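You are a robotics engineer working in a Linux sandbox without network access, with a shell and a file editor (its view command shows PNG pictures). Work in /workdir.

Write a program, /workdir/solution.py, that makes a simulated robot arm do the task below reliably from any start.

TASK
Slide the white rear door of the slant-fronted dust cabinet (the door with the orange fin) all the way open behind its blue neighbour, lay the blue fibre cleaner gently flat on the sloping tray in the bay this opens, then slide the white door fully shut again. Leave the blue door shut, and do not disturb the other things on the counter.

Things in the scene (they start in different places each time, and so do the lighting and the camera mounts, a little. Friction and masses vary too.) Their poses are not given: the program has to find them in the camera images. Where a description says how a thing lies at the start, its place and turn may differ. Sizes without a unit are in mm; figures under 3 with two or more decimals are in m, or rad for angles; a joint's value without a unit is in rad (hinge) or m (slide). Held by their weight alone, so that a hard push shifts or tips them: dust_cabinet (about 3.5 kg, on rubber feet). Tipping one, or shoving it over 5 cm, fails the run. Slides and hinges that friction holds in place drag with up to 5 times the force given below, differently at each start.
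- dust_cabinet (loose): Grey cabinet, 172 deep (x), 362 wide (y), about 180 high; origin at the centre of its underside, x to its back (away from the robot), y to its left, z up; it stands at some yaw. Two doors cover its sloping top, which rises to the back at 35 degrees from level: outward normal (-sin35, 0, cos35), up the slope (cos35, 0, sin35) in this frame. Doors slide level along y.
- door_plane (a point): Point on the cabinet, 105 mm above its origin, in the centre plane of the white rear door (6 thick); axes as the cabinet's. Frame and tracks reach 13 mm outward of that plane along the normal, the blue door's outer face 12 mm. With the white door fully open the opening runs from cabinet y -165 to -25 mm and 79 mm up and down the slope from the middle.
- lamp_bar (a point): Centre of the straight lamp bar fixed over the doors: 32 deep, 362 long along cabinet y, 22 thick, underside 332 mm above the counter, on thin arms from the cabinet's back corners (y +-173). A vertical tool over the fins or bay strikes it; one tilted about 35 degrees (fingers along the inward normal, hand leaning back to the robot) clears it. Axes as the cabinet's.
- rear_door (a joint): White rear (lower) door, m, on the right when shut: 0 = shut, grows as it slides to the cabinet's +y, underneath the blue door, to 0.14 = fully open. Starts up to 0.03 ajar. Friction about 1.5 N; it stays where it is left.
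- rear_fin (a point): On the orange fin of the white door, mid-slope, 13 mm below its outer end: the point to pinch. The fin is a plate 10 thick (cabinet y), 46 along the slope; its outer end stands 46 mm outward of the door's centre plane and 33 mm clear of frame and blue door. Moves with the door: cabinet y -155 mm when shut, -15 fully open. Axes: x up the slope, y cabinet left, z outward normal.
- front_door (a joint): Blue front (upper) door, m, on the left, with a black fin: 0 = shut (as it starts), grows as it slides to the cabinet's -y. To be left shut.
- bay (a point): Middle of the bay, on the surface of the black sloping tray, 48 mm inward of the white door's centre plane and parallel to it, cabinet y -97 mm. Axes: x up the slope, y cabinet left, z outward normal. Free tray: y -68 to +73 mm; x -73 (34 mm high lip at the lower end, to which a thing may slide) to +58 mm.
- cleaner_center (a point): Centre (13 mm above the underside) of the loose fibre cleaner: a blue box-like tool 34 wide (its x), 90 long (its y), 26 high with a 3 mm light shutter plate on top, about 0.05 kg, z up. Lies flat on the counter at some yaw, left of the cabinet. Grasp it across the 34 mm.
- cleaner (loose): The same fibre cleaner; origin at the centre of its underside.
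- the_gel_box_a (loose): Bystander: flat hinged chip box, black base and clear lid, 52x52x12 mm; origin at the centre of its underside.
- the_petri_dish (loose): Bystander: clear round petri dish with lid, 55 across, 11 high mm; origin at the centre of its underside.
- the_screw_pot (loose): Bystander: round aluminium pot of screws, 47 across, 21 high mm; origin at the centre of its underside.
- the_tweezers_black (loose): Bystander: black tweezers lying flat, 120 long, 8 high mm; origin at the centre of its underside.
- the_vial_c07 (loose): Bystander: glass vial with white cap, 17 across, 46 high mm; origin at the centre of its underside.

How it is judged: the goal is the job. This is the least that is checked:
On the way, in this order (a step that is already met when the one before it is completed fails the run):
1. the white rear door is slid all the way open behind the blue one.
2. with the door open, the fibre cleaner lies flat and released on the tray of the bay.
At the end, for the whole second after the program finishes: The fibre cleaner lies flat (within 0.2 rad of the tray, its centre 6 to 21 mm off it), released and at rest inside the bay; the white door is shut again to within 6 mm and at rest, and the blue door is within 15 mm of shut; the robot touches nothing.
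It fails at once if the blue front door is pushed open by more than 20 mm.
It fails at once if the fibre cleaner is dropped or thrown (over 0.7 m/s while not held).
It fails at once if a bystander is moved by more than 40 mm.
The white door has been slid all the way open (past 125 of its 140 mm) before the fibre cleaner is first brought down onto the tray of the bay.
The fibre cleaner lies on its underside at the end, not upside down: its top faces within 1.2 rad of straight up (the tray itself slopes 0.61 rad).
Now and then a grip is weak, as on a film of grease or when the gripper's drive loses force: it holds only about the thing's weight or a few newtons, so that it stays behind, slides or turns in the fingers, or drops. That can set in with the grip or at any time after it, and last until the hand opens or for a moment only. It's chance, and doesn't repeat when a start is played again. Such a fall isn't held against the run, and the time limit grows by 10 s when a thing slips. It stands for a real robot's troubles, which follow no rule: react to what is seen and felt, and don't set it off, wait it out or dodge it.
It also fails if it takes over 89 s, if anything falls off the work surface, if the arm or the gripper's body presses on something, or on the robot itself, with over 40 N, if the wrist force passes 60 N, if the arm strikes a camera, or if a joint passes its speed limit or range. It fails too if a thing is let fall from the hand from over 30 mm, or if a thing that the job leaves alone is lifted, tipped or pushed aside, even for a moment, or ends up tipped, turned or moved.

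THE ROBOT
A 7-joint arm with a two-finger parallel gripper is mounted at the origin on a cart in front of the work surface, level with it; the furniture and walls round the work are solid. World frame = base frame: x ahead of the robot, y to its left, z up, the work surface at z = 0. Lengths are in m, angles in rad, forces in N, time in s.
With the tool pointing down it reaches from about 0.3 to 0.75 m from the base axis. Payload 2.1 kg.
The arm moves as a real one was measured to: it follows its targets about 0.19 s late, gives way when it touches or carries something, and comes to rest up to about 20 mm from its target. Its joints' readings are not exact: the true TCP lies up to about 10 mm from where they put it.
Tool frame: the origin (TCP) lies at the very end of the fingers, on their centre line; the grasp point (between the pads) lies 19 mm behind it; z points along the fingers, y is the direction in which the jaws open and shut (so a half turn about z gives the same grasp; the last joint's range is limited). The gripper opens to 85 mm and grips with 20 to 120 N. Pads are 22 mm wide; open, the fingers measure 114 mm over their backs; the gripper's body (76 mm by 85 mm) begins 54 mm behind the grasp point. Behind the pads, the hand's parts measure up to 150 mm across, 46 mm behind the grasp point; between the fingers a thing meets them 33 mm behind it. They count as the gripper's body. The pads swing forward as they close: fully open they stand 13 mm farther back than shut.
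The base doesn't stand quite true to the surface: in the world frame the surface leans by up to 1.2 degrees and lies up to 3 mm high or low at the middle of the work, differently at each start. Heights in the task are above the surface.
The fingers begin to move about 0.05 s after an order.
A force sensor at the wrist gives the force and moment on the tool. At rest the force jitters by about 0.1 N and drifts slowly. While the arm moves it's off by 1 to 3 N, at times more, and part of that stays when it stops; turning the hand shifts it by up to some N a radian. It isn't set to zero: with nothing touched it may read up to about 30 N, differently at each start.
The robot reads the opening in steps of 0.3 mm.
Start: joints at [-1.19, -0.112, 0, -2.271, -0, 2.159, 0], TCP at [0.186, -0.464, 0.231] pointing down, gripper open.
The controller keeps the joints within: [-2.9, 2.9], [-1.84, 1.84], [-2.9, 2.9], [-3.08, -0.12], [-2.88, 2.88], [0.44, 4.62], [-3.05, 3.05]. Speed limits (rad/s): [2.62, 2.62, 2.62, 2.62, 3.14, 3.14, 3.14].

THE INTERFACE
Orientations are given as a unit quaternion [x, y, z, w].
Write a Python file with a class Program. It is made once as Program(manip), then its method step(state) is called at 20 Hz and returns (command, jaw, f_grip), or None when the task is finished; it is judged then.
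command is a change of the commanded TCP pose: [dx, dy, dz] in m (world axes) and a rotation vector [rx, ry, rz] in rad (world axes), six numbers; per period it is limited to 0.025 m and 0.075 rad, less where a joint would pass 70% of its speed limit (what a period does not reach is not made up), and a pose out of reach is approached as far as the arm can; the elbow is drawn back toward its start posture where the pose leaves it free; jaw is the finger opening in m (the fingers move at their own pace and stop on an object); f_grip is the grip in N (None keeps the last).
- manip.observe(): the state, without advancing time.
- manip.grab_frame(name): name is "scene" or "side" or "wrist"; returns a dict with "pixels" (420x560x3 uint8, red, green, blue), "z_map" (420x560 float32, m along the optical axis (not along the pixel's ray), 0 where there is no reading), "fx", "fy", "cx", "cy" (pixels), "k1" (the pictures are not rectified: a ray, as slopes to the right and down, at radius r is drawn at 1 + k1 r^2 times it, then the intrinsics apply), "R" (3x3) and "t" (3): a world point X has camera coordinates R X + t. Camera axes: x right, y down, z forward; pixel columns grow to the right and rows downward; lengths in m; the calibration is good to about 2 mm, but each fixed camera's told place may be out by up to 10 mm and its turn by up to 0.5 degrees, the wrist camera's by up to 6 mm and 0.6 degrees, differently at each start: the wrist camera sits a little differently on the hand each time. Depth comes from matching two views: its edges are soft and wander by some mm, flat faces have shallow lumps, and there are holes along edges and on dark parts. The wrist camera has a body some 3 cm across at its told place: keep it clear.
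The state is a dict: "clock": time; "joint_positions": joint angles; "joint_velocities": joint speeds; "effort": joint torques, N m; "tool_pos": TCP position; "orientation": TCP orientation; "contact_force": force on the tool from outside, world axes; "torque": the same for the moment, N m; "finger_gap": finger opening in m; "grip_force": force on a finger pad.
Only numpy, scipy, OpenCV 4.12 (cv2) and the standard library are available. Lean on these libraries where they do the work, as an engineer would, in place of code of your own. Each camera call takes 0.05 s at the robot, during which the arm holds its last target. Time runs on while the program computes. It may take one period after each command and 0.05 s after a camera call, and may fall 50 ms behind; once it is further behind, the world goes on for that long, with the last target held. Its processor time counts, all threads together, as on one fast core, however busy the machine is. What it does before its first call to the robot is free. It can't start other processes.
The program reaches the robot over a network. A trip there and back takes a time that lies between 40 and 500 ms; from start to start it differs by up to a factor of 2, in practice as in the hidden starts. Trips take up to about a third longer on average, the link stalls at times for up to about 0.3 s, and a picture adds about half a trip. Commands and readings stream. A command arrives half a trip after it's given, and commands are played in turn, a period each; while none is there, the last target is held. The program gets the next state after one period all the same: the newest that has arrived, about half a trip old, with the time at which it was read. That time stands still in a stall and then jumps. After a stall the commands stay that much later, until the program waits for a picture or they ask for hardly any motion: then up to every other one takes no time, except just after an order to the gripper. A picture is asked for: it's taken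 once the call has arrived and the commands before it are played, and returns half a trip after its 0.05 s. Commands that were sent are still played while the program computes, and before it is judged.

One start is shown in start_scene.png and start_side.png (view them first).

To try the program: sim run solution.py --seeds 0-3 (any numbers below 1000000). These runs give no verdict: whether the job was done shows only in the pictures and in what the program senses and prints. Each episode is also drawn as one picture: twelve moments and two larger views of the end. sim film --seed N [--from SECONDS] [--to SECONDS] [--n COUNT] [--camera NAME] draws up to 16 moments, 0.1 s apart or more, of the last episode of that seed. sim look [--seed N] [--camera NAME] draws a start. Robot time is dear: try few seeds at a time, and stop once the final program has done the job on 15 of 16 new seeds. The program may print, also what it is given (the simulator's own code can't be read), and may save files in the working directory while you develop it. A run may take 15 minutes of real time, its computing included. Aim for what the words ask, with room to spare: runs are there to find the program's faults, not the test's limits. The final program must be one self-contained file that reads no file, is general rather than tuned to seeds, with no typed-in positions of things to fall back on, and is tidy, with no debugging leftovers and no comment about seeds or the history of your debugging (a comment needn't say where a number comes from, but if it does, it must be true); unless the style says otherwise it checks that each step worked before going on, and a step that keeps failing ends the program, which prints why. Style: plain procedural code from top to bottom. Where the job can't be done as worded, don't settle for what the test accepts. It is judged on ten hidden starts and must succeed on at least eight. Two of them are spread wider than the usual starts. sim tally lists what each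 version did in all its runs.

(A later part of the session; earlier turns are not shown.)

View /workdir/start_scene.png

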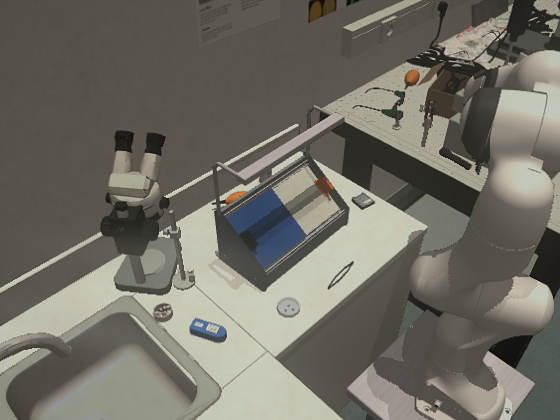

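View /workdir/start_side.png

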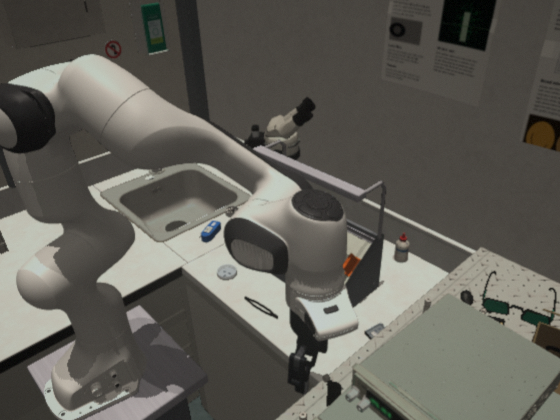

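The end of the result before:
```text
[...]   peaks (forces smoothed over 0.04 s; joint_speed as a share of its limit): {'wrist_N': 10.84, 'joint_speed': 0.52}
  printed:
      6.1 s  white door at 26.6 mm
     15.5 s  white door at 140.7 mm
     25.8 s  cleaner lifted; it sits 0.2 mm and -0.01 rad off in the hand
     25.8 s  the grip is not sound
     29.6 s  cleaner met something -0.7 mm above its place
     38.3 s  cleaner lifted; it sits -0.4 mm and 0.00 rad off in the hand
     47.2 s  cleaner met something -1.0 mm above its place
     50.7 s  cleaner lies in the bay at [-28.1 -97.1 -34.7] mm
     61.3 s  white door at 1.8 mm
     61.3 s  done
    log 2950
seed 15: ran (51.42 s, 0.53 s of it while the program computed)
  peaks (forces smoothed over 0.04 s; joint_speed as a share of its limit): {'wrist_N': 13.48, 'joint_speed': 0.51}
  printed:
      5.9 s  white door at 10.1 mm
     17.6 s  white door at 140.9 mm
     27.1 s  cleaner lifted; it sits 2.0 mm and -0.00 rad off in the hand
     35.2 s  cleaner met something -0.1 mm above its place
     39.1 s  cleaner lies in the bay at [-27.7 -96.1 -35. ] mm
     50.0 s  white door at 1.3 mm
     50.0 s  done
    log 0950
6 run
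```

```bash
cd /workdir; python3 show.py 2950 | cut -c1-175; python3 show.py 2950 22.5 31 3 | cut -c1-150; python3 show.py 0950 | cut -c1-175| head -12;python3 show.py 0950 9 16 4 | cut -c1-150; python3 show.py 2950 >/dev/null
```

View /workdir/a.png

```text
  0.0-  3.6 job:809              e [ 22.9  25.3 -20.1] 8.2 tr [ 1.5  0.2 -0.1] Fmax 3.5 v 0.45 gap 84.9 0 [-0.4 -0.   0.1 -2.7 -0.   3.3  0. ] dq 0.32
  3.6-  5.7 inspect_cabinet:549  e [-11.3  -3.4   3.9] 1.0 tr [7.5 2.8 4.5] Fmax 2.5 v 0.52 gap 84.9 0 [-0.8  0.3  0.2 -2.4 -1.1  3.7  0.5] dq 0.10
  5.8-  7.5 pull_fin:588         e [ 4.2 -2.1 -3.8] 0.9 tr [6.7 6.2 2.4] Fmax 1.9 v 0.15 gap 37.9 0 [-1.   0.4  0.3 -2.3 -1.3  3.6  0.6] dq 0.08
  7.5-  8.7 pull_fin:589         e [ 3.9 -1.9 -1.6] 0.9 tr [8.4 0.2 2.1] Fmax 1.5 v 0.10 gap 37.9 0 [-1.   0.5  0.3 -2.2 -1.2  3.6  0.5] dq 0.18
  8.7-  9.3 pull_fin:591         e [-2.1  0.9 -2.5] 0.2 tr [8.4 0.2 2.1] Fmax 3.2 v 0.05 gap 9.3 30 [-1.1  0.5  0.4 -2.2 -1.2  3.6  0.4] dq 0.20
  9.3- 12.4 drag_to_stop:570     e [-10.8  21.7   2.4] 0.4 tr [8.4 0.2 2.1] Fmax 8.8 v 0.13 gap 9.3 30 [-0.8  0.4  0.4 -2.5 -0.5  3.7 -0. ] dq 0.09
 12.5- 12.8 drag_to_stop:578     e [-0.1 -0.1 -0.1] 0.4 tr [8.4 0.2 2.1] Fmax 6.5 v 0.03 gap 9.3 30 [-0.8  0.4  0.4 -2.5 -0.5  3.7 -0. ] dq 0.02
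 12.8- 13.3 pull_fin:593         e [-1.1  0.7 -1.1] 0.3 tr [8.4 0.2 2.1] Fmax 7.0 v 0.04 gap 37.9 0 [-0.8  0.4  0.4 -2.5 -0.5  3.7 -0. ] dq 0.02
 13.4- 14.2 pull_fin:595         e [-20.3   3.2  12.4] 1.6 tr [6.1 1.8 0.2] Fmax 2.1 v 0.16 gap 37.9 0 [-0.9  0.3  0.5 -2.6 -0.6  3.7  0.1] dq 0.08
 14.3- 15.1 inspect_cabinet:549  e [  2.9 -10.3   5.8] 0.4 tr [2.7 5.4 1.4] Fmax 2.7 v 0.28 gap 37.9 0 [-1.   0.2  0.5 -2.6 -1.   3.6  0.3] dq 0.03
 15.2- 18.9 fetch_from_counter:742 e [-7.6 96.  -5.6] 11.7 tr [-2.9 -0.1  4.9] Fmax 3.2 v 0.38 gap 37.9 0 [-0.3 -0.   0.4 -2.7  0.   2.9  0. ] dq 0.25
 18.9- 20.3 pick_from_counter:715 e [ 6.4  8.  -3. ] 3.7 tr [10.7  3.3 -7.1] Fmax 2.6 v 0.50 gap 84.9 0 [ 0.1  0.1  0.3 -2.5 -0.4  2.8  0.9] dq 0.20
 20.5- 22.0 take:661             e [ 5.5  3.5 -1.7] 1.2 tr [ 8.7  9.6 -3. ] Fmax 1.8 v 0.11 gap 54.1 0 [ 0.3  0.3  0.1 -2.3 -0.4  2.8  1. ] dq 0.13
 22.1- 23.4 take:662             e [ 1.   0.7 -2.3] 0.4 tr [10.8 10.4 -2. ] Fmax 1.3 v 0.05 gap 54.1 0 [ 0.5  0.4 -0.1 -2.3 -0.5  2.9  1.1] dq 0.10
 23.5- 24.0 take:664             e [-2.9 -0.5 -1. ] 0.6 tr [10.8 10.4 -2. ] Fmax 0.8 v 0.03 gap 33.1 46 [ 0.5  0.4 -0.1 -2.3 -0.5  2.9  1.1] dq 0.09
 24.0- 25.3 take:668             e [-11.4  -4.2   7.9] 1.2 tr [-2.2  6.3 -2.2] Fmax 2.2 v 0.09 gap 33.7 14 [ 0.5  0.3 -0.1 -2.3 -0.4  2.8  1. ] dq 0.06
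 25.4- 28.0 set_down:696         e [ 0.8  0.  -2.9] 0.2 tr [11.6 10.6  0.6] Fmax 1.6 v 0.05 gap 33.7 14 [ 0.6  0.4 -0.2 -2.3 -0.4  2.9  1. ] dq 0.06
 28.1- 29.6 lower_until_felt:330 e [-2.   0.1 -9.4] 0.7 tr [11.6 10.6  0.6] Fmax 1.5 v 0.01 gap 33.7 14 [ 0.6  0.4 -0.2 -2.3 -0.4  2.9  1. ] dq 0.06
 29.6- 30.1 set_down:706         e [-2.7  0.3 -1.3] 0.9 tr [11.6 10.6  0.6] Fmax 1.9 v 0.02 gap 54.1 0 [ 0.6  0.4 -0.2 -2.3 -0.4  2.9  1. ] dq 0.07
 30.1- 31.5 set_down:707         e [-11.1  -4.   19.5] 1.2 tr [-3.2  6.5 -1.1] Fmax 1.8 v 0.09 gap 54.1 0 [ 0.6  0.3 -0.2 -2.3 -0.3  2.8  1. ] dq 0.07
 31.6- 32.0 pick_from_counter:715 e [-14.3   2.2  -5.4] 0.6 tr [-6.5  4.1 -0.8] Fmax 1.5 v 0.08 gap 84.3 0 [ 0.6  0.2 -0.2 -2.3 -0.3  2.7  0.9] dq 0.05
 32.1- 34.5 take:661             e [ 2.1 -2.1 -4. ] 0.3 tr [ 9.  11.4 -1.5] Fmax 1.6 v 0.08 gap 54.1 0 [ 0.6  0.3 -0.1 -2.3 -0.3  2.8  0.9] dq 0.04
 34.6- 35.9 take:662             e [ 1.6 -0.7 -3.5] 0.7 tr [11.5  9.1 -3. ] Fmax 1.3 v 0.05 gap 54.1 0 [ 0.6  0.4 -0.2 -2.3 -0.3  2.9  0.9] dq 0.04
 36.0- 36.5 take:664             e [-2.9  0.4  0. ] 0.4 tr [11.5  9.1 -3. ] Fmax 1.7 v 0.04 gap 33.1 46 [ 0.6  0.4 -0.2 -2.3 -0.3  2.9  0.9] dq 0.05
 36.5- 37.8 take:668             e [-11.9  -3.4   7.3] 1.1 tr [-1.6  5.6 -2.7] Fmax 2.2 v 0.09 gap 33.1 46 [ 0.6  0.3 -0.2 -2.3 -0.3  2.8  0.9] dq 0.04
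 37.9- 41.8 fetch_from_counter:744 e [29.  -1.8 21. ] 12.6 tr [ 6.8  5.9 -4. ] Fmax 4.0 v 0.37 gap 33.1 46 [-0.1  0.1 -0.3 -2.6 -0.   3.4  0. ] dq 0.33
 41.9- 43.2 lay_in_bay:763       e [3.  8.7 1.2] 1.6 tr [10.6  0.8  3.2] Fmax 3.3 v 0.50 gap 33.1 46 [-0.7  0.4  0.1 -2.4 -1.   3.7  0.4] dq 0.13
 43.3- 45.6 set_down:696         e [ 1.8 -0.8 -2.5] 0.2 tr [ 9.3 -0.9  3.1] Fmax 1.9 v 0.08 gap 33.1 46 [-0.8  0.6  0.3 -2.3 -0.7  3.7  0. ] dq 0.14
 45.7- 47.1 lower_until_felt:330 e [ 4.   1.  -7.6] 0.3 tr [ 9.3 -0.9  3.1] Fmax 1.2 v 0.04 gap 33.1 46 [-0.9  0.7  0.4 -2.3 -0.6  3.6 -0.1] dq 0.11
 47.2- 47.7 set_down:706         e [-1.1  0.7 -3.2] 0.5 tr [ 9.3 -0.9  3.1] Fmax 10.0 v 0.04 gap 47.0 0 [-0.9  0.7  0.4 -2.3 -0.6  3.6 -0.2] dq 0.09
 47.8- 49.2 set_down:707         e [-18.5   2.5  14.9] 1.2 tr [-0.6  5.8 -5. ] Fmax 1.5 v 0.17 gap 47.0 0 [-1.2  0.5  0.7 -2.4 -0.7  3.6 -0.1] dq 0.08
 49.3- 50.2 inspect_cabinet:549  e [-9.1 -1.   9.5] 1.0 tr [-3.2  2.9 -1.3] Fmax 1.9 v 0.18 gap 47.0 0 [-1.4  0.4  0.9 -2.6 -0.7  3.5  0. ] dq 0.09
 50.2- 51.6 pull_fin:588         e [3.9 6.1 3.1] 2.2 tr [0.5 2.5 3.3] Fmax 2.4 v 0.31 gap 37.9 0 [-1.2  0.3  0.8 -2.6 -0.5  3.6 -0. ] dq 0.19
 51.7- 53.9 pull_fin:589         e [ 2.2  2.4 -3.2] 0.9 tr [10.3  4.5  3.5] Fmax 1.9 v 0.19 gap 37.9 0 [-0.9  0.4  0.5 -2.6 -0.4  3.7 -0.1] dq 0.08
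 53.9- 54.5 pull_fin:591         e [-0.1  0.2 -0.4] 0.2 tr [10.3  4.5  3.5] Fmax 4.2 v 0.02 gap 9.3 30 [-0.8  0.4  0.5 -2.6 -0.4  3.7 -0.1] dq 0.07
 54.5- 57.8 drag_to_stop:570     e [  0.7 -20.6   1.3] 0.6 tr [10.3  4.5  3.5] Fmax 8.1 v 0.14 gap 9.3 31 [-1.4  0.7  0.8 -2.3 -0.8  3.4 -0.1] dq 0.15
 57.9- 58.1 drag_to_stop:578     e [-0.   0.1  0.1] 1.1 tr [10.3  4.5  3.5] Fmax 10.5 v 0.06 gap 9.3 33 [-1.4  0.7  0.8 -2.3 -0.8  3.4 -0.2] dq 0.14
 58.2- 58.8 pull_fin:593         e [-3.1 -2.2  0.7] 1.1 tr [10.3  4.5  3.5] Fmax 11.1 v 0.11 gap 37.9 0 [-1.4  0.7  0.9 -2.3 -0.7  3.4 -0.3] dq 0.09
 58.9- 59.7 pull_fin:595         e [-24.1  -1.5  10.7] 2.7 tr [3.3 3.5 0.7] Fmax 1.8 v 0.21 gap 37.9 0 [-1.6  0.7  1.  -2.4 -0.6  3.4 -0.3] dq 0.09
 59.8- 60.8 inspect_cabinet:549  e [-6.9 14.5  5.3] 2.0 tr [-4.3  3.  -0.2] Fmax 2.0 v 0.20 gap 37.9 0 [-1.7  0.5  1.1 -2.6 -0.5  3.4 -0.3] dq 0.15
 60.8- 60.8                      e [-3.4  5.6  5. ] 2.1 tr [-4.3  3.  -0.2] Fmax 1.2 v 0.15 gap 37.9 0 [-1.7  0.5  1.1 -2.6 -0.5  3.4 -0.3] dq 0.12
22.50 [513.5 229.5  34.6] e [  0.6  -1.1 -17.4] 0.8 tr [ 9.4 10.1 -1.7] F [-0.3  0.1  0.2] 54.1 0 [ 0.4  0.3  0.1 -2.3 -0.4  2.8  1. ] ['move:299', 'r
22.65 [513.7 229.4  27.1] e [  1.3  -0.6 -22.2] 0.9 tr [ 9.5  9.9 -1.8] F [ 0.6  0.4 -0.1] 54.1 0 [ 0.4  0.3  0.  -2.3 -0.5  2.8  1.1] ['move:299', 'r
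22.79 [513.8 229.3  19.6] e [  1.5  -0.4 -24. ] 0.9 tr [ 9.7  9.9 -1.8] F [ 1.   0.1 -0.1] 54.1 0 [ 0.4  0.3  0.  -2.3 -0.5  2.8  1.1] ['move:299', 'r
22.95 [514.  229.2  12.1] e [  1.8   0.1 -23.3] 0.8 tr [ 9.9 10.  -1.7] F [-0.1  0.7 -0.3] 54.1 0 [ 0.4  0.3  0.  -2.3 -0.5  2.8  1.1] ['move:299', 'r
23.10 [514.1 229.2   9.6] e [  1.8   0.5 -17.8] 0.7 tr [10.2 10.1 -1.9] F [0.1 1.3 0.1] 54.1 0 [ 0.4  0.4 -0.  -2.3 -0.5  2.8  1.1] ['move:299', 'run_
23.24 [514.1 229.2   9.6] e [  1.5   0.7 -10.7] 0.5 tr [10.5 10.2 -2. ] F [-0.2  0.3 -0.9] 54.1 0 [ 0.5  0.4 -0.  -2.3 -0.5  2.8  1.1] ['move:299', 'r
23.39 [514.1 229.2   9.6] e [ 1.1  0.7 -3.8] 0.4 tr [10.7 10.4 -2. ] F [ 0.  -0.7  0.4] 54.1 0 [ 0.5  0.4 -0.  -2.3 -0.5  2.9  1.1] ['move:299', 'run_
23.55 [514.1 229.2   9.6] e [0.4 0.5 0.3] 0.3 tr [10.8 10.4 -2. ] F [ 0.7  0.2 -0.2] 54.1 0 [ 0.5  0.4 -0.1 -2.3 -0.5  2.9  1.1] ['take:664', 'set_jaw
23.68 [514.1 229.2   9.6] e [-0.5  0.3  0.6] 0.2 tr [10.8 10.4 -2. ] F [ 0.4  0.3 -0.2] 54.1 0 [ 0.5  0.4 -0.1 -2.3 -0.5  2.9  1.1] ['take:664', 'set_
23.85 [514.1 229.2   9.6] e [-1.5  0.1  0. ] 0.4 tr [10.8 10.4 -2. ] F [ 0.1  0.2 -0. ] 40.8 0 [ 0.5  0.4 -0.1 -2.3 -0.5  2.9  1.1] ['take:664', 'set_
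23.99 [514.1 229.2   9.6] e [-2.9 -0.5 -1. ] 0.6 tr [10.8 10.4 -2. ] F [ 0.1  0.2 -0.7] 33.1 46 [ 0.5  0.4 -0.1 -2.3 -0.5  2.9  1.1] ['take:664', 'set
24.15 [513.9 229.3  18.6] e [-3.1  0.1  8.5] 0.7 tr [10.2 10.4 -2.1] F [ 0.   0.4 -0.8] 33.4 36 [ 0.5  0.4 -0.1 -2.3 -0.5  2.9  1.1] ['move:299', 'run
24.27 [513.6 229.4  32.1] e [-3.4  0.3 22. ] 0.8 tr [ 9.6 10.4 -2.2] F [ 0.1  0.3 -0.3] 33.7 14 [ 0.5  0.4 -0.1 -2.3 -0.5  2.9  1.1] ['move:299', 'run
24.45 [513.3 229.6  45.6] e [-3.7  0.1 35.4] 0.7 tr [ 9.1 10.4 -2.3] F [-0.   0.2 -0.8] 33.7 14 [ 0.5  0.4 -0.1 -2.3 -0.5  2.9  1.1] ['move:299', 'run
24.59 [513.  229.8  59.1] e [-4.7 -1.  47.4] 0.8 tr [ 8.5 10.2 -2.4] F [-0.1  0.2 -1.5] 33.7 14 [ 0.5  0.4 -0.1 -2.3 -0.5  2.9  1.1] ['move:299', 'run
24.75 [512.7 229.9  72.6] e [-9.1 -2.7 51.7] 1.2 tr [ 7.2  9.6 -2.4] F [-0.3  1.2 -1.5] 33.7 14 [ 0.5  0.4 -0.1 -2.3 -0.4  2.9  1.1] ['move:299', 'run
24.90 [512.5 230.   79.6] e [-12.5  -2.9  44.9] 1.5 tr [ 5.2  8.9 -2.4] F [ 0.1 -0.1 -0.1] 33.7 14 [ 0.5  0.4 -0.1 -2.3 -0.4  2.9  1. ] ['move:299', '
25.05 [512.5 230.   79.6] e [-14.   -4.1  29.7] 1.5 tr [ 2.7  8.1 -2.2] F [ 1.5  0.3 -0.4] 33.7 14 [ 0.5  0.3 -0.1 -2.3 -0.4  2.8  1. ] ['move:299', '
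25.19 [512.5 230.   79.6] e [-13.5  -4.7  16.5] 1.3 tr [ 0.1  7.2 -2.2] F [ 0.4  0.4 -0.7] 33.7 14 [ 0.5  0.3 -0.1 -2.3 -0.4  2.8  1. ] ['move:299', '
25.33 [512.5 230.   79.6] e [-11.4  -4.2   7.9] 1.2 tr [-2.2  6.3 -2.2] F [ 1.  -0.1 -0.5] 33.7 14 [ 0.5  0.3 -0.1 -2.3 -0.4  2.8  1. ] ['move:299', '
25.86 [513.  229.9  74.6] e [-1.4 -0.3  3.9] 0.1 tr [-2.6  6.2 -1.9] F [-0.2  0.4 -0.6] 33.7 14 [ 0.5  0.3 -0.1 -2.3 -0.4  2.8  1. ] ['move:299', 'run
25.98 [513.8 229.6  67.2] e [-0.4 -0.4 -3.8] 0.0 tr [-2.9  6.2 -0.9] F [-0.1  0.3 -0.9] 33.7 14 [ 0.5  0.3 -0.1 -2.3 -0.4  2.8  1. ] ['move:299', 'run
26.14 [514.6 229.4  59.7] e [  0.6  -0.5 -11.1] 0.2 tr [-3.2  6.2  0.3] F [ 0.1  0.4 -0.6] 33.7 14 [ 0.5  0.3 -0.1 -2.3 -0.4  2.8  1. ] ['move:299', '
26.31 [515.3 229.2  52.2] e [  3.9   0.5 -16.6] 0.6 tr [-3.   6.3  0.4] F [ 0.5  0.1 -0.9] 33.7 14 [ 0.5  0.3 -0.1 -2.3 -0.4  2.8  1. ] ['move:299', '
26.46 [516.  229.   44.8] e [  7.5   1.8 -21.1] 1.0 tr [-2.2  6.7  0.6] F [-0.5  0.  -0.5] 33.7 14 [ 0.5  0.3 -0.1 -2.4 -0.4  2.8  1. ] ['move:299', '
26.61 [516.2 228.9  37.3] e [  9.4   2.1 -23.8] 1.3 tr [-0.9  7.2  0.8] F [0.9 1.2 0.1] 33.7 14 [ 0.5  0.3 -0.1 -2.4 -0.4  2.8  1. ] ['move:299', 'run
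26.76 [516.4 228.8  29.8] e [  9.9   1.8 -24.6] 1.4 tr [0.7 7.7 1.1] F [-0.5 -0.2 -0.5] 33.7 14 [ 0.5  0.3 -0.1 -2.4 -0.4  2.8  1. ] ['move:299', 'run
26.88 [516.5 228.7  22.3] e [  9.9   1.8 -26.2] 1.4 tr [2.4 8.1 1.3] F [-0.3 -1.  -0.4] 33.7 14 [ 0.5  0.3 -0.1 -2.4 -0.4  2.8  1. ] ['move:299', 'run
27.05 [516.6 228.7  18.6] e [  9.9   2.  -20.8] 1.4 tr [4.2 8.5 1.4] F [ 0.8 -0.4 -1.1] 33.7 14 [ 0.5  0.3 -0.1 -2.4 -0.4  2.8  1. ] ['move:299', 'run
27.20 [516.6 228.7  18.6] e [  9.6   2.3 -13.5] 1.3 tr [6.1 9.  1.4] F [ 0.3 -0.4 -0.7] 33.7 14 [ 0.5  0.3 -0.1 -2.4 -0.4  2.8  1. ] ['move:299', 'run
27.36 [516.6 228.7  18.6] e [ 9.   2.6 -6.3] 1.1 tr [7.8 9.5 1.4] F [ 1.1 -0.6 -0.9] 33.7 14 [ 0.6  0.4 -0.1 -2.3 -0.4  2.9  1. ] ['move:299', 'run_pa
27.50 [516.6 228.7  18.6] e [ 7.4  2.2 -2.3] 0.9 tr [ 9.4 10.   1.5] F [ 0.5  0.4 -0.7] 33.7 14 [ 0.6  0.4 -0.1 -2.3 -0.4  2.9  1. ] ['move:299', 'run
27.65 [516.6 228.7  18.6] e [ 5.1  1.4 -1.6] 0.6 tr [10.5 10.3  1.5] F [ 0.4 -0.2 -0.1] 33.7 14 [ 0.6  0.4 -0.1 -2.3 -0.4  2.9  1. ] ['move:299', 'run
27.81 [516.6 228.7  18.6] e [ 2.8  0.6 -2.4] 0.4 tr [11.2 10.5  1.3] F [-0.8 -0.  -0.8] 33.7 14 [ 0.6  0.4 -0.2 -2.3 -0.4  2.9  1. ] ['move:299', 'run
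27.95 [516.6 228.7  18.6] e [ 1.3  0.1 -2.9] 0.2 tr [11.6 10.6  0.8] F [-0.4  0.5 -0.8] 33.7 14 [ 0.6  0.4 -0.2 -2.3 -0.4  2.9  1. ] ['move:299', 'run
28.11 [516.6 228.7  18. ] e [ 0.1 -0.1 -3.4] 0.1 tr [11.6 10.6  0.6] F [-0.1 -0.2 -0.6] 33.7 14 [ 0.6  0.4 -0.2 -2.3 -0.4  2.9  1. ] ['set_down:701', 
28.24 [516.7 228.7  16.2] e [-0.5 -0.2 -5. ] 0.2 tr [11.6 10.6  0.6] F [-0.   0.3 -0.8] 33.7 14 [ 0.6  0.4 -0.2 -2.3 -0.4  2.9  1. ] ['set_down:701', 
28.41 [516.7 228.6  14.4] e [-0.9 -0.2 -6.2] 0.2 tr [11.6 10.6  0.6] F [-0.3  0.  -0.7] 33.7 14 [ 0.6  0.4 -0.2 -2.3 -0.4  2.9  1. ] ['set_down:701', 
28.52 [516.8 228.6  12.6] e [-1.  -0.2 -7.4] 0.3 tr [11.6 10.6  0.6] F [ 0.1  0.2 -0.6] 33.7 14 [ 0.6  0.4 -0.2 -2.3 -0.4  2.9  1. ] ['set_down:701', 
28.71 [516.8 228.6  10.8] e [-1.   0.  -7.4] 0.3 tr [11.6 10.6  0.6] F [ 0.3  0.1 -0.6] 33.7 14 [ 0.6  0.4 -0.2 -2.3 -0.4  2.9  1. ] ['set_down:701', 
28.85 [516.8 228.6   9. ] e [-1.   0.1 -7.4] 0.4 tr [11.6 10.6  0.6] F [ 0.3 -0.3 -0.7] 33.7 14 [ 0.6  0.4 -0.2 -2.3 -0.4  2.9  1. ] ['set_down:701', 
29.01 [516.9 228.5   7.2] e [-1.   0.2 -7.2] 0.5 tr [11.6 10.6  0.6] F [ 0.1 -0.2 -1.1] 33.7 14 [ 0.6  0.4 -0.2 -2.3 -0.4  2.9  1. ] ['set_down:701', 
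29.16 [516.9 228.5   5.4] e [-1.1  0.3 -7.3] 0.5 tr [11.6 10.6  0.6] F [-0.  -0.1 -0.1] 33.7 14 [ 0.6  0.4 -0.2 -2.3 -0.4  2.9  1. ] ['set_down:701', 
29.30 [517.  228.5   3.6] e [-1.2  0.4 -7.4] 0.6 tr [11.6 10.6  0.6] F [ 0.3 -0.3 -0.8] 33.7 14 [ 0.6  0.4 -0.2 -2.3 -0.4  2.9  1. ] ['set_down:701', 
29.44 [517.  228.5   1.8] e [-1.6  0.3 -8.2] 0.7 tr [11.6 10.6  0.6] F [-0.2 -0.2  0.7] 33.7 14 [ 0.6  0.4 -0.2 -2.3 -0.4  2.9  1. ] ['set_down:701', 
29.60 [516.9 228.5   5.6] e [-2.2  0.1 -4.3] 0.8 tr [11.6 10.6  0.6] F [-0.4 -0.2  1.6] 33.7 14 [ 0.6  0.4 -0.2 -2.3 -0.4  2.9  1. ] ['set_down:706', 
29.74 [516.9 228.5   5.6] e [-2.5  0.2 -3.6] 0.8 tr [11.6 10.6  0.6] F [-0.4  0.2  1.4] 33.7 15 [ 0.6  0.4 -0.2 -2.3 -0.4  2.9  1. ] ['set_down:706', 
29.91 [516.9 228.5   5.6] e [-2.6  0.3 -1.8] 0.9 tr [11.6 10.6  0.6] F [ 0.1 -0.4  0.1] 38.5 0 [ 0.6  0.4 -0.2 -2.3 -0.4  2.9  1. ] ['set_down:706', '
30.05 [516.9 228.5   5.6] e [-2.6  0.3 -1.2] 0.9 tr [11.6 10.6  0.6] F [ 0.1  0.3 -0.4] 54.1 0 [ 0.6  0.4 -0.2 -2.3 -0.4  2.9  1. ] ['set_down:706', '
30.20 [516.8 228.6  10.1] e [-3.3 -0.   2.8] 0.9 tr [11.2 10.6  0.3] F [0.1 0.1 0.1] 54.1 0 [ 0.6  0.4 -0.2 -2.3 -0.4  2.9  1. ] ['move:299', 'run_pat
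30.36 [516.5 228.7  23.6] e [-3.8 -0.  16.1] 0.9 tr [10.6 10.5 -0. ] F [-0.1  0.2 -0. ] 54.1 0 [ 0.6  0.4 -0.2 -2.3 -0.4  2.9  1. ] ['move:299', 'run_
30.51 [516.2 228.9  37.1] e [-4.1 -0.  29.5] 0.8 tr [ 9.9 10.5 -0.2] F [ 0.1 -0.  -0. ] 54.1 0 [ 0.6  0.4 -0.2 -2.3 -0.4  2.9  1. ] ['move:299', 'run_
30.65 [515.9 229.1  50.6] e [-5.7 -0.9 41.8] 0.8 tr [ 9.1 10.3 -0.2] F [ 0.4 -0.5 -0.5] 54.1 0 [ 0.6  0.4 -0.2 -2.3 -0.4  2.9  1. ] ['move:299', 'run_
30.81 [515.6 229.2  64.1] e [-9.2 -2.6 47.9] 1.3 tr [ 7.8  9.8 -0.5] F [ 0.3 -0.6 -1. ] 54.1 0 [ 0.6  0.4 -0.2 -2.3 -0.3  2.9  1. ] ['move:299', 'run_
30.96 [515.3 229.4  77.5] e [-12.1  -2.8  48.5] 1.6 tr [ 5.8  9.1 -0.6] F [0.8 0.7 0.2] 54.1 0 [ 0.6  0.4 -0.2 -2.3 -0.3  2.9  1. ] ['move:299', 'run_
  0.0-  3.8 job:809              e [ 37.7  14.6 -26.9] 8.7 tr [-0.8 -0.4  0.7] Fmax 3.6 v 0.38 gap 84.9 0 [-0.6 -0.3  0.3 -2.9  0.   3.4  0. ] dq 0.35
  3.8-  5.5 inspect_cabinet:549  e [12.4 -2.3 -1.1] 2.2 tr [ 6.1 -1.   3. ] Fmax 2.2 v 0.36 gap 84.9 0 [-0.6  0.   0.2 -2.8 -0.4  3.7  0.1] dq 0.06
  5.5-  7.3 pull_fin:588         e [ 2.6 -6.9 -2.1] 0.6 tr [8.5 0.3 4. ] Fmax 2.0 v 0.14 gap 37.9 0 [-0.7  0.2  0.1 -2.6 -0.7  3.7  0.3] dq 0.11
  7.4-  8.7 pull_fin:589         e [ 1.5 -3.6 -1.3] 1.3 tr [ 9.4 -0.7  4. ] Fmax 1.6 v 0.08 gap 37.9 0 [-0.8  0.4  0.2 -2.5 -0.6  3.7  0.2] dq 0.11
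  8.8-  9.5 pull_fin:591         e [-3.2  0.4 -0.2] 0.6 tr [ 9.4 -0.7  4. ] Fmax 3.3 v 0.04 gap 9.3 32 [-0.8  0.4  0.2 -2.5 -0.6  3.7  0.1] dq 0.07
  9.6- 13.5 drag_to_stop:570     e [-6.5 34.5  6. ] 0.9 tr [ 9.4 -0.7  4. ] Fmax 8.9 v 0.10 gap 9.3 33 [-0.4  0.3  0.2 -2.7 -0.   3.8 -0.1] dq 0.14
 13.5- 13.8 drag_to_stop:578     e [-0.  -0.1 -0.1] 1.2 tr [ 9.4 -0.7  4. ] Fmax 10.2 v 0.04 gap 9.3 36 [-0.3  0.3  0.2 -2.7  0.   3.8 -0.1] dq 0.10
 13.8- 14.7 pull_fin:593         e [-1.8  1.3 -1.4] 1.1 tr [ 9.4 -0.7  4. ] Fmax 12.0 v 0.18 gap 37.9 0 [-0.3  0.3  0.1 -2.6 -0.1  3.8 -0. ] dq 0.04
 14.7- 15.8 pull_fin:595         e [-22.7   2.3  14.9] 1.6 tr [4.3 2.6 2.7] Fmax 1.4 v 0.14 gap 37.9 0 [-0.3  0.2  0.1 -2.7 -0.1  3.8  0. ] dq 0.11
 15.9- 16.9 inspect_cabinet:549  e [ -7.6 -12.4   4.5] 0.4 tr [-7.1  4.   8.2] Fmax 2.4 v 0.29 gap 37.9 0 [-0.4  0.1  0.  -2.8 -0.4  3.7  0.2] dq 0.08
 17.0- 20.5 fetch_from_counter:742 e [14.6 74.4 -8.7] 7.0 tr [-0.2  1.  -0.5] Fmax 4.5 v 0.37 gap 37.9 0 [ 0.   0.   0.2 -2.7 -0.   2.9  0. ] dq 0.15
 20.6- 21.5 pick_from_counter:715 e [ 2.1 12.5  3.1] 4.5 tr [ 4.4  2.2 -4.7] Fmax 2.8 v 0.51 gap 84.9 0 [ 0.3  0.1  0.1 -2.5 -0.3  2.8  0.6] dq 0.09
9.03 [ 565.  -223.1  122.2] e [-1.8 -3.6  1.1] 1.2 tr [ 9.4 -0.7  4. ] F [-0.  -0.2  0.1] 37.9 0 [-0.8  0.4  0.2 -2.5 -0.6  3.7  0.2] ['pull_fin:591',
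9.18 [ 565.  -223.1  122.2] e [-2.4 -2.4  0.3] 1.0 tr [ 9.4 -0.7  4. ] F [-0.   0.2  0.4] 37.9 0 [-0.8  0.4  0.2 -2.5 -0.6  3.7  0.1] ['pull_fin:591',
9.44 [ 565.  -223.1  122.2] e [-3.4 -1.1 -0.2] 0.8 tr [ 9.4 -0.7  4. ] F [-0.2  0.  -0.4] 15.8 0 [-0.8  0.4  0.2 -2.5 -0.6  3.7  0.1] ['pull_fin:591',
9.62 [ 564.9 -220.9  122.4] e [-3.3  2.6 -0.1] 0.7 tr [ 9.4 -0.7  4. ] F [-2.8  1.1  1.1] 9.3 33 [-0.8  0.4  0.2 -2.5 -0.6  3.7  0.1] ['pull_fin:592',
9.83 [ 565.1 -213.1  122.7] e [-3.2 10.4  0.3] 0.8 tr [ 9.4 -0.7  4. ] F [-3.   0.9  0.9] 9.3 33 [-0.8  0.4  0.2 -2.5 -0.6  3.7  0.1] ['pull_fin:592',
10.02 [ 566.1 -199.1  123.2] e [-2.2 24.4  0.7] 0.8 tr [ 9.4 -0.7  4. ] F [-2.7  1.2  0.9] 9.3 33 [-0.8  0.4  0.2 -2.5 -0.6  3.7  0.1] ['pull_fin:592'
10.23 [ 567.2 -184.1  123.8] e [-1.1 39.4  1.4] 0.8 tr [ 9.4 -0.7  4. ] F [-3.5  0.1  1.7] 9.3 33 [-0.9  0.4  0.3 -2.5 -0.6  3.7  0.1] ['pull_fin:592'
10.43 [ 567.7 -169.1  125.2] e [-0.7 54.3  2.8] 0.7 tr [ 9.4 -0.7  4. ] F [-5.  -1.8  4. ] 9.3 33 [-0.9  0.4  0.3 -2.5 -0.5  3.7  0.1] ['pull_fin:592'
10.62 [ 568.4 -154.1  126.7] e [-0.2 69.   4.2] 0.9 tr [ 9.4 -0.7  4. ] F [-5.2 -5.7  3.4] 9.3 33 [-0.9  0.4  0.3 -2.5 -0.5  3.8  0. ] ['pull_fin:592'
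10.83 [ 569.2 -139.1  128.2] e [-0.9 73.4  5.4] 1.1 tr [ 9.4 -0.7  4. ] F [-4.8 -5.6  4.5] 9.3 33 [-0.8  0.4  0.3 -2.6 -0.4  3.8  0. ] ['pull_fin:592'
10.94 [ 570.6 -124.1  129. ] e [-0.7 79.2  6. ] 1.1 tr [ 9.4 -0.7  4. ] F [-4.9 -5.5  3.4] 9.3 33 [-0.8  0.4  0.3 -2.6 -0.4  3.8  0. ] ['pull_fin:592'
11.22 [ 571.7 -109.2  130.1] e [-2.7 71.2  6.6] 0.9 tr [ 9.4 -0.7  4. ] F [-2.9 -4.9  2.6] 9.3 33 [-0.7  0.4  0.3 -2.6 -0.3  3.8 -0. ] ['pull_fin:592'
11.43 [572.7 -99.8 130.8] e [-3.9 64.7  7. ] 0.9 tr [ 9.4 -0.7  4. ] F [-0.9 -6.4  0.7] 9.3 32 [-0.7  0.4  0.3 -2.6 -0.3  3.8 -0. ] ['pull_fin:592', '
11.63 [573.3 -95.5 131.2] e [-5.4 53.4  7. ] 0.9 tr [ 9.4 -0.7  4. ] F [-1.2 -5.6  0.9] 9.3 32 [-0.6  0.3  0.3 -2.6 -0.2  3.8 -0. ] ['pull_fin:592', '
11.83 [573.9 -91.6 131.4] e [-6.9 41.4  6.9] 0.8 tr [ 9.4 -0.7  4. ] F [-0.2 -5.9  0.7] 9.3 32 [-0.6  0.3  0.3 -2.6 -0.2  3.8 -0.1] ['pull_fin:592', '
12.03 [574.5 -87.6 131.4] e [-8.1 31.6  6.6] 0.8 tr [ 9.4 -0.7  4. ] F [-1.  -5.2 -0.3] 9.3 32 [-0.5  0.3  0.3 -2.6 -0.1  3.8 -0.1] ['pull_fin:592', '
12.22 [575.3 -83.7 131.2] e [-8.2 29.4  6.3] 0.8 tr [ 9.4 -0.7  4. ] F [ 0.2 -6.3 -0.1] 9.3 32 [-0.5  0.3  0.3 -2.6 -0.1  3.8 -0.1] ['pull_fin:592', '
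12.43 [576.1 -79.8 131.1] e [-7.7 30.7  6.1] 0.7 tr [ 9.4 -0.7  4. ] F [ 0.1 -5.6 -0.3] 9.3 32 [-0.5  0.3  0.3 -2.6 -0.1  3.8 -0.1] ['pull_fin:592', '
12.62 [577.  -75.8 131.1] e [-7.4 31.3  6. ] 0.7 tr [ 9.4 -0.7  4. ] F [-0.2 -5.9 -0.5] 9.3 32 [-0.5  0.3  0.2 -2.6 -0.1  3.8 -0.1] ['pull_fin:592', '
12.82 [577.8 -71.9 131. ] e [-7.1 31.3  5.8] 0.7 tr [ 9.4 -0.7  4. ] F [-0.1 -5.4 -0.6] 9.3 32 [-0.4  0.3  0.2 -2.6 -0.1  3.8 -0.1] ['pull_fin:592', '
13.03 [578.6 -68.  131. ] e [-6.9 31.2  5.7] 0.8 tr [ 9.4 -0.7  4. ] F [-0.4 -5.7  0.4] 9.3 32 [-0.4  0.3  0.2 -2.6 -0.   3.8 -0.1] ['pull_fin:592', '
13.22 [579.1 -64.  131.2] e [-6.8 31.7  5.9] 0.8 tr [ 9.4 -0.7  4. ] F [-0.8 -5.7  1.1] 9.3 32 [-0.4  0.3  0.2 -2.7 -0.   3.8 -0.1] ['pull_fin:592', '
13.43 [579.6 -60.  131.4] e [-6.6 33.5  6. ] 0.9 tr [ 9.4 -0.7  4. ] F [-1.5 -7.6  0.4] 9.3 32 [-0.4  0.3  0.2 -2.7 -0.   3.8 -0.1] ['pull_fin:592', '
13.61 [586.2 -93.5 125.5] e [-0. -0. -0.] 1.0 tr [ 9.4 -0.7  4. ] F [-2.  -8.7  0.1] 9.3 34 [-0.4  0.3  0.2 -2.7 -0.   3.8 -0.1] ['drag_to_stop:578', 
13.82 [586.2 -93.5 125.5] e [-0.  -0.1 -0.1] 1.2 tr [ 9.4 -0.7  4. ] F [ -1.5 -10.6   0. ] 9.3 36 [-0.3  0.3  0.2 -2.7  0.   3.8 -0.1] ['pull_fin:593'
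14.03 [586.2 -93.5 125.5] e [-0.  -0.1 -0.1] 1.5 tr [ 9.4 -0.7  4. ] F [ -0.9 -12.   -0.6] 9.3 39 [-0.3  0.3  0.2 -2.7  0.   3.8 -0.1] ['pull_fin:593'
14.21 [586.2 -93.5 125.5] e [ 0.   0.5 -0.1] 1.1 tr [ 9.4 -0.7  4. ] F [-3.  -0.6  0.9] 9.3 34 [-0.3  0.3  0.1 -2.7 -0.   3.8 -0. ] ['pull_fin:593', '
14.42 [586.2 -93.5 125.5] e [-0.5  0.7 -0.4] 1.0 tr [ 9.4 -0.7  4. ] F [-0.2 -0.1  0.3] 20.1 0 [-0.3  0.3  0.1 -2.6 -0.1  3.8 -0. ] ['pull_fin:593', '
14.63 [586.2 -93.5 125.5] e [-1.8  1.1 -1.3] 1.1 tr [ 9.4 -0.7  4. ] F [-0.  0.  0.] 37.9 0 [-0.3  0.3  0.1 -2.6 -0.1  3.8 -0. ] ['pull_fin:593', 'set
14.83 [579.8 -92.8 133.1] e [-8.1  2.3  6.3] 1.2 tr [ 9.  -0.4  3.8] F [-0.1  0.2  0.3] 37.9 0 [-0.3  0.3  0.1 -2.6 -0.1  3.8 -0. ] ['move:299', 'run_
15.04 [566.9 -91.4 148.3] e [-20.9   4.3  21.7] 1.2 tr [8.6 0.1 3.5] F [-0.1 -0.1  0.1] 37.9 0 [-0.3  0.3  0.1 -2.6 -0.1  3.8 -0. ] ['move:299', 'run_
15.23 [555.4 -90.2 161.8] e [-32.2   6.   35.2] 1.2 tr [8.2 0.8 3.1] F [-0.2  0.2  0.1] 37.9 0 [-0.3  0.3  0.1 -2.6 -0.1  3.8 -0. ] ['move:299', 'run_
15.43 [554.5 -90.1 162.9] e [-33.1   6.1  36.2] 1.2 tr [7.8 1.5 2.8] F [-0.2 -0.2  0.4] 37.9 0 [-0.3  0.3  0.1 -2.6 -0.1  3.8 -0. ] ['move:299', 'run_
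15.60 [554.5 -90.1 162.9] e [-32.3   5.3  30.6] 1.5 tr [6.8 2.2 2.5] F [0.  0.1 0.3] 37.9 0 [-0.3  0.3  0.1 -2.7 -0.1  3.8 -0. ] ['move:299', 'run_pat
15.82 [554.5 -90.1 162.9] e [-22.7   2.3  14.9] 1.6 tr [4.3 2.6 2.7] F [0.1 1.3 0.4] 37.9 0 [-0.3  0.2  0.1 -2.7 -0.1  3.8  0. ] ['move:299', 'run_pat
```

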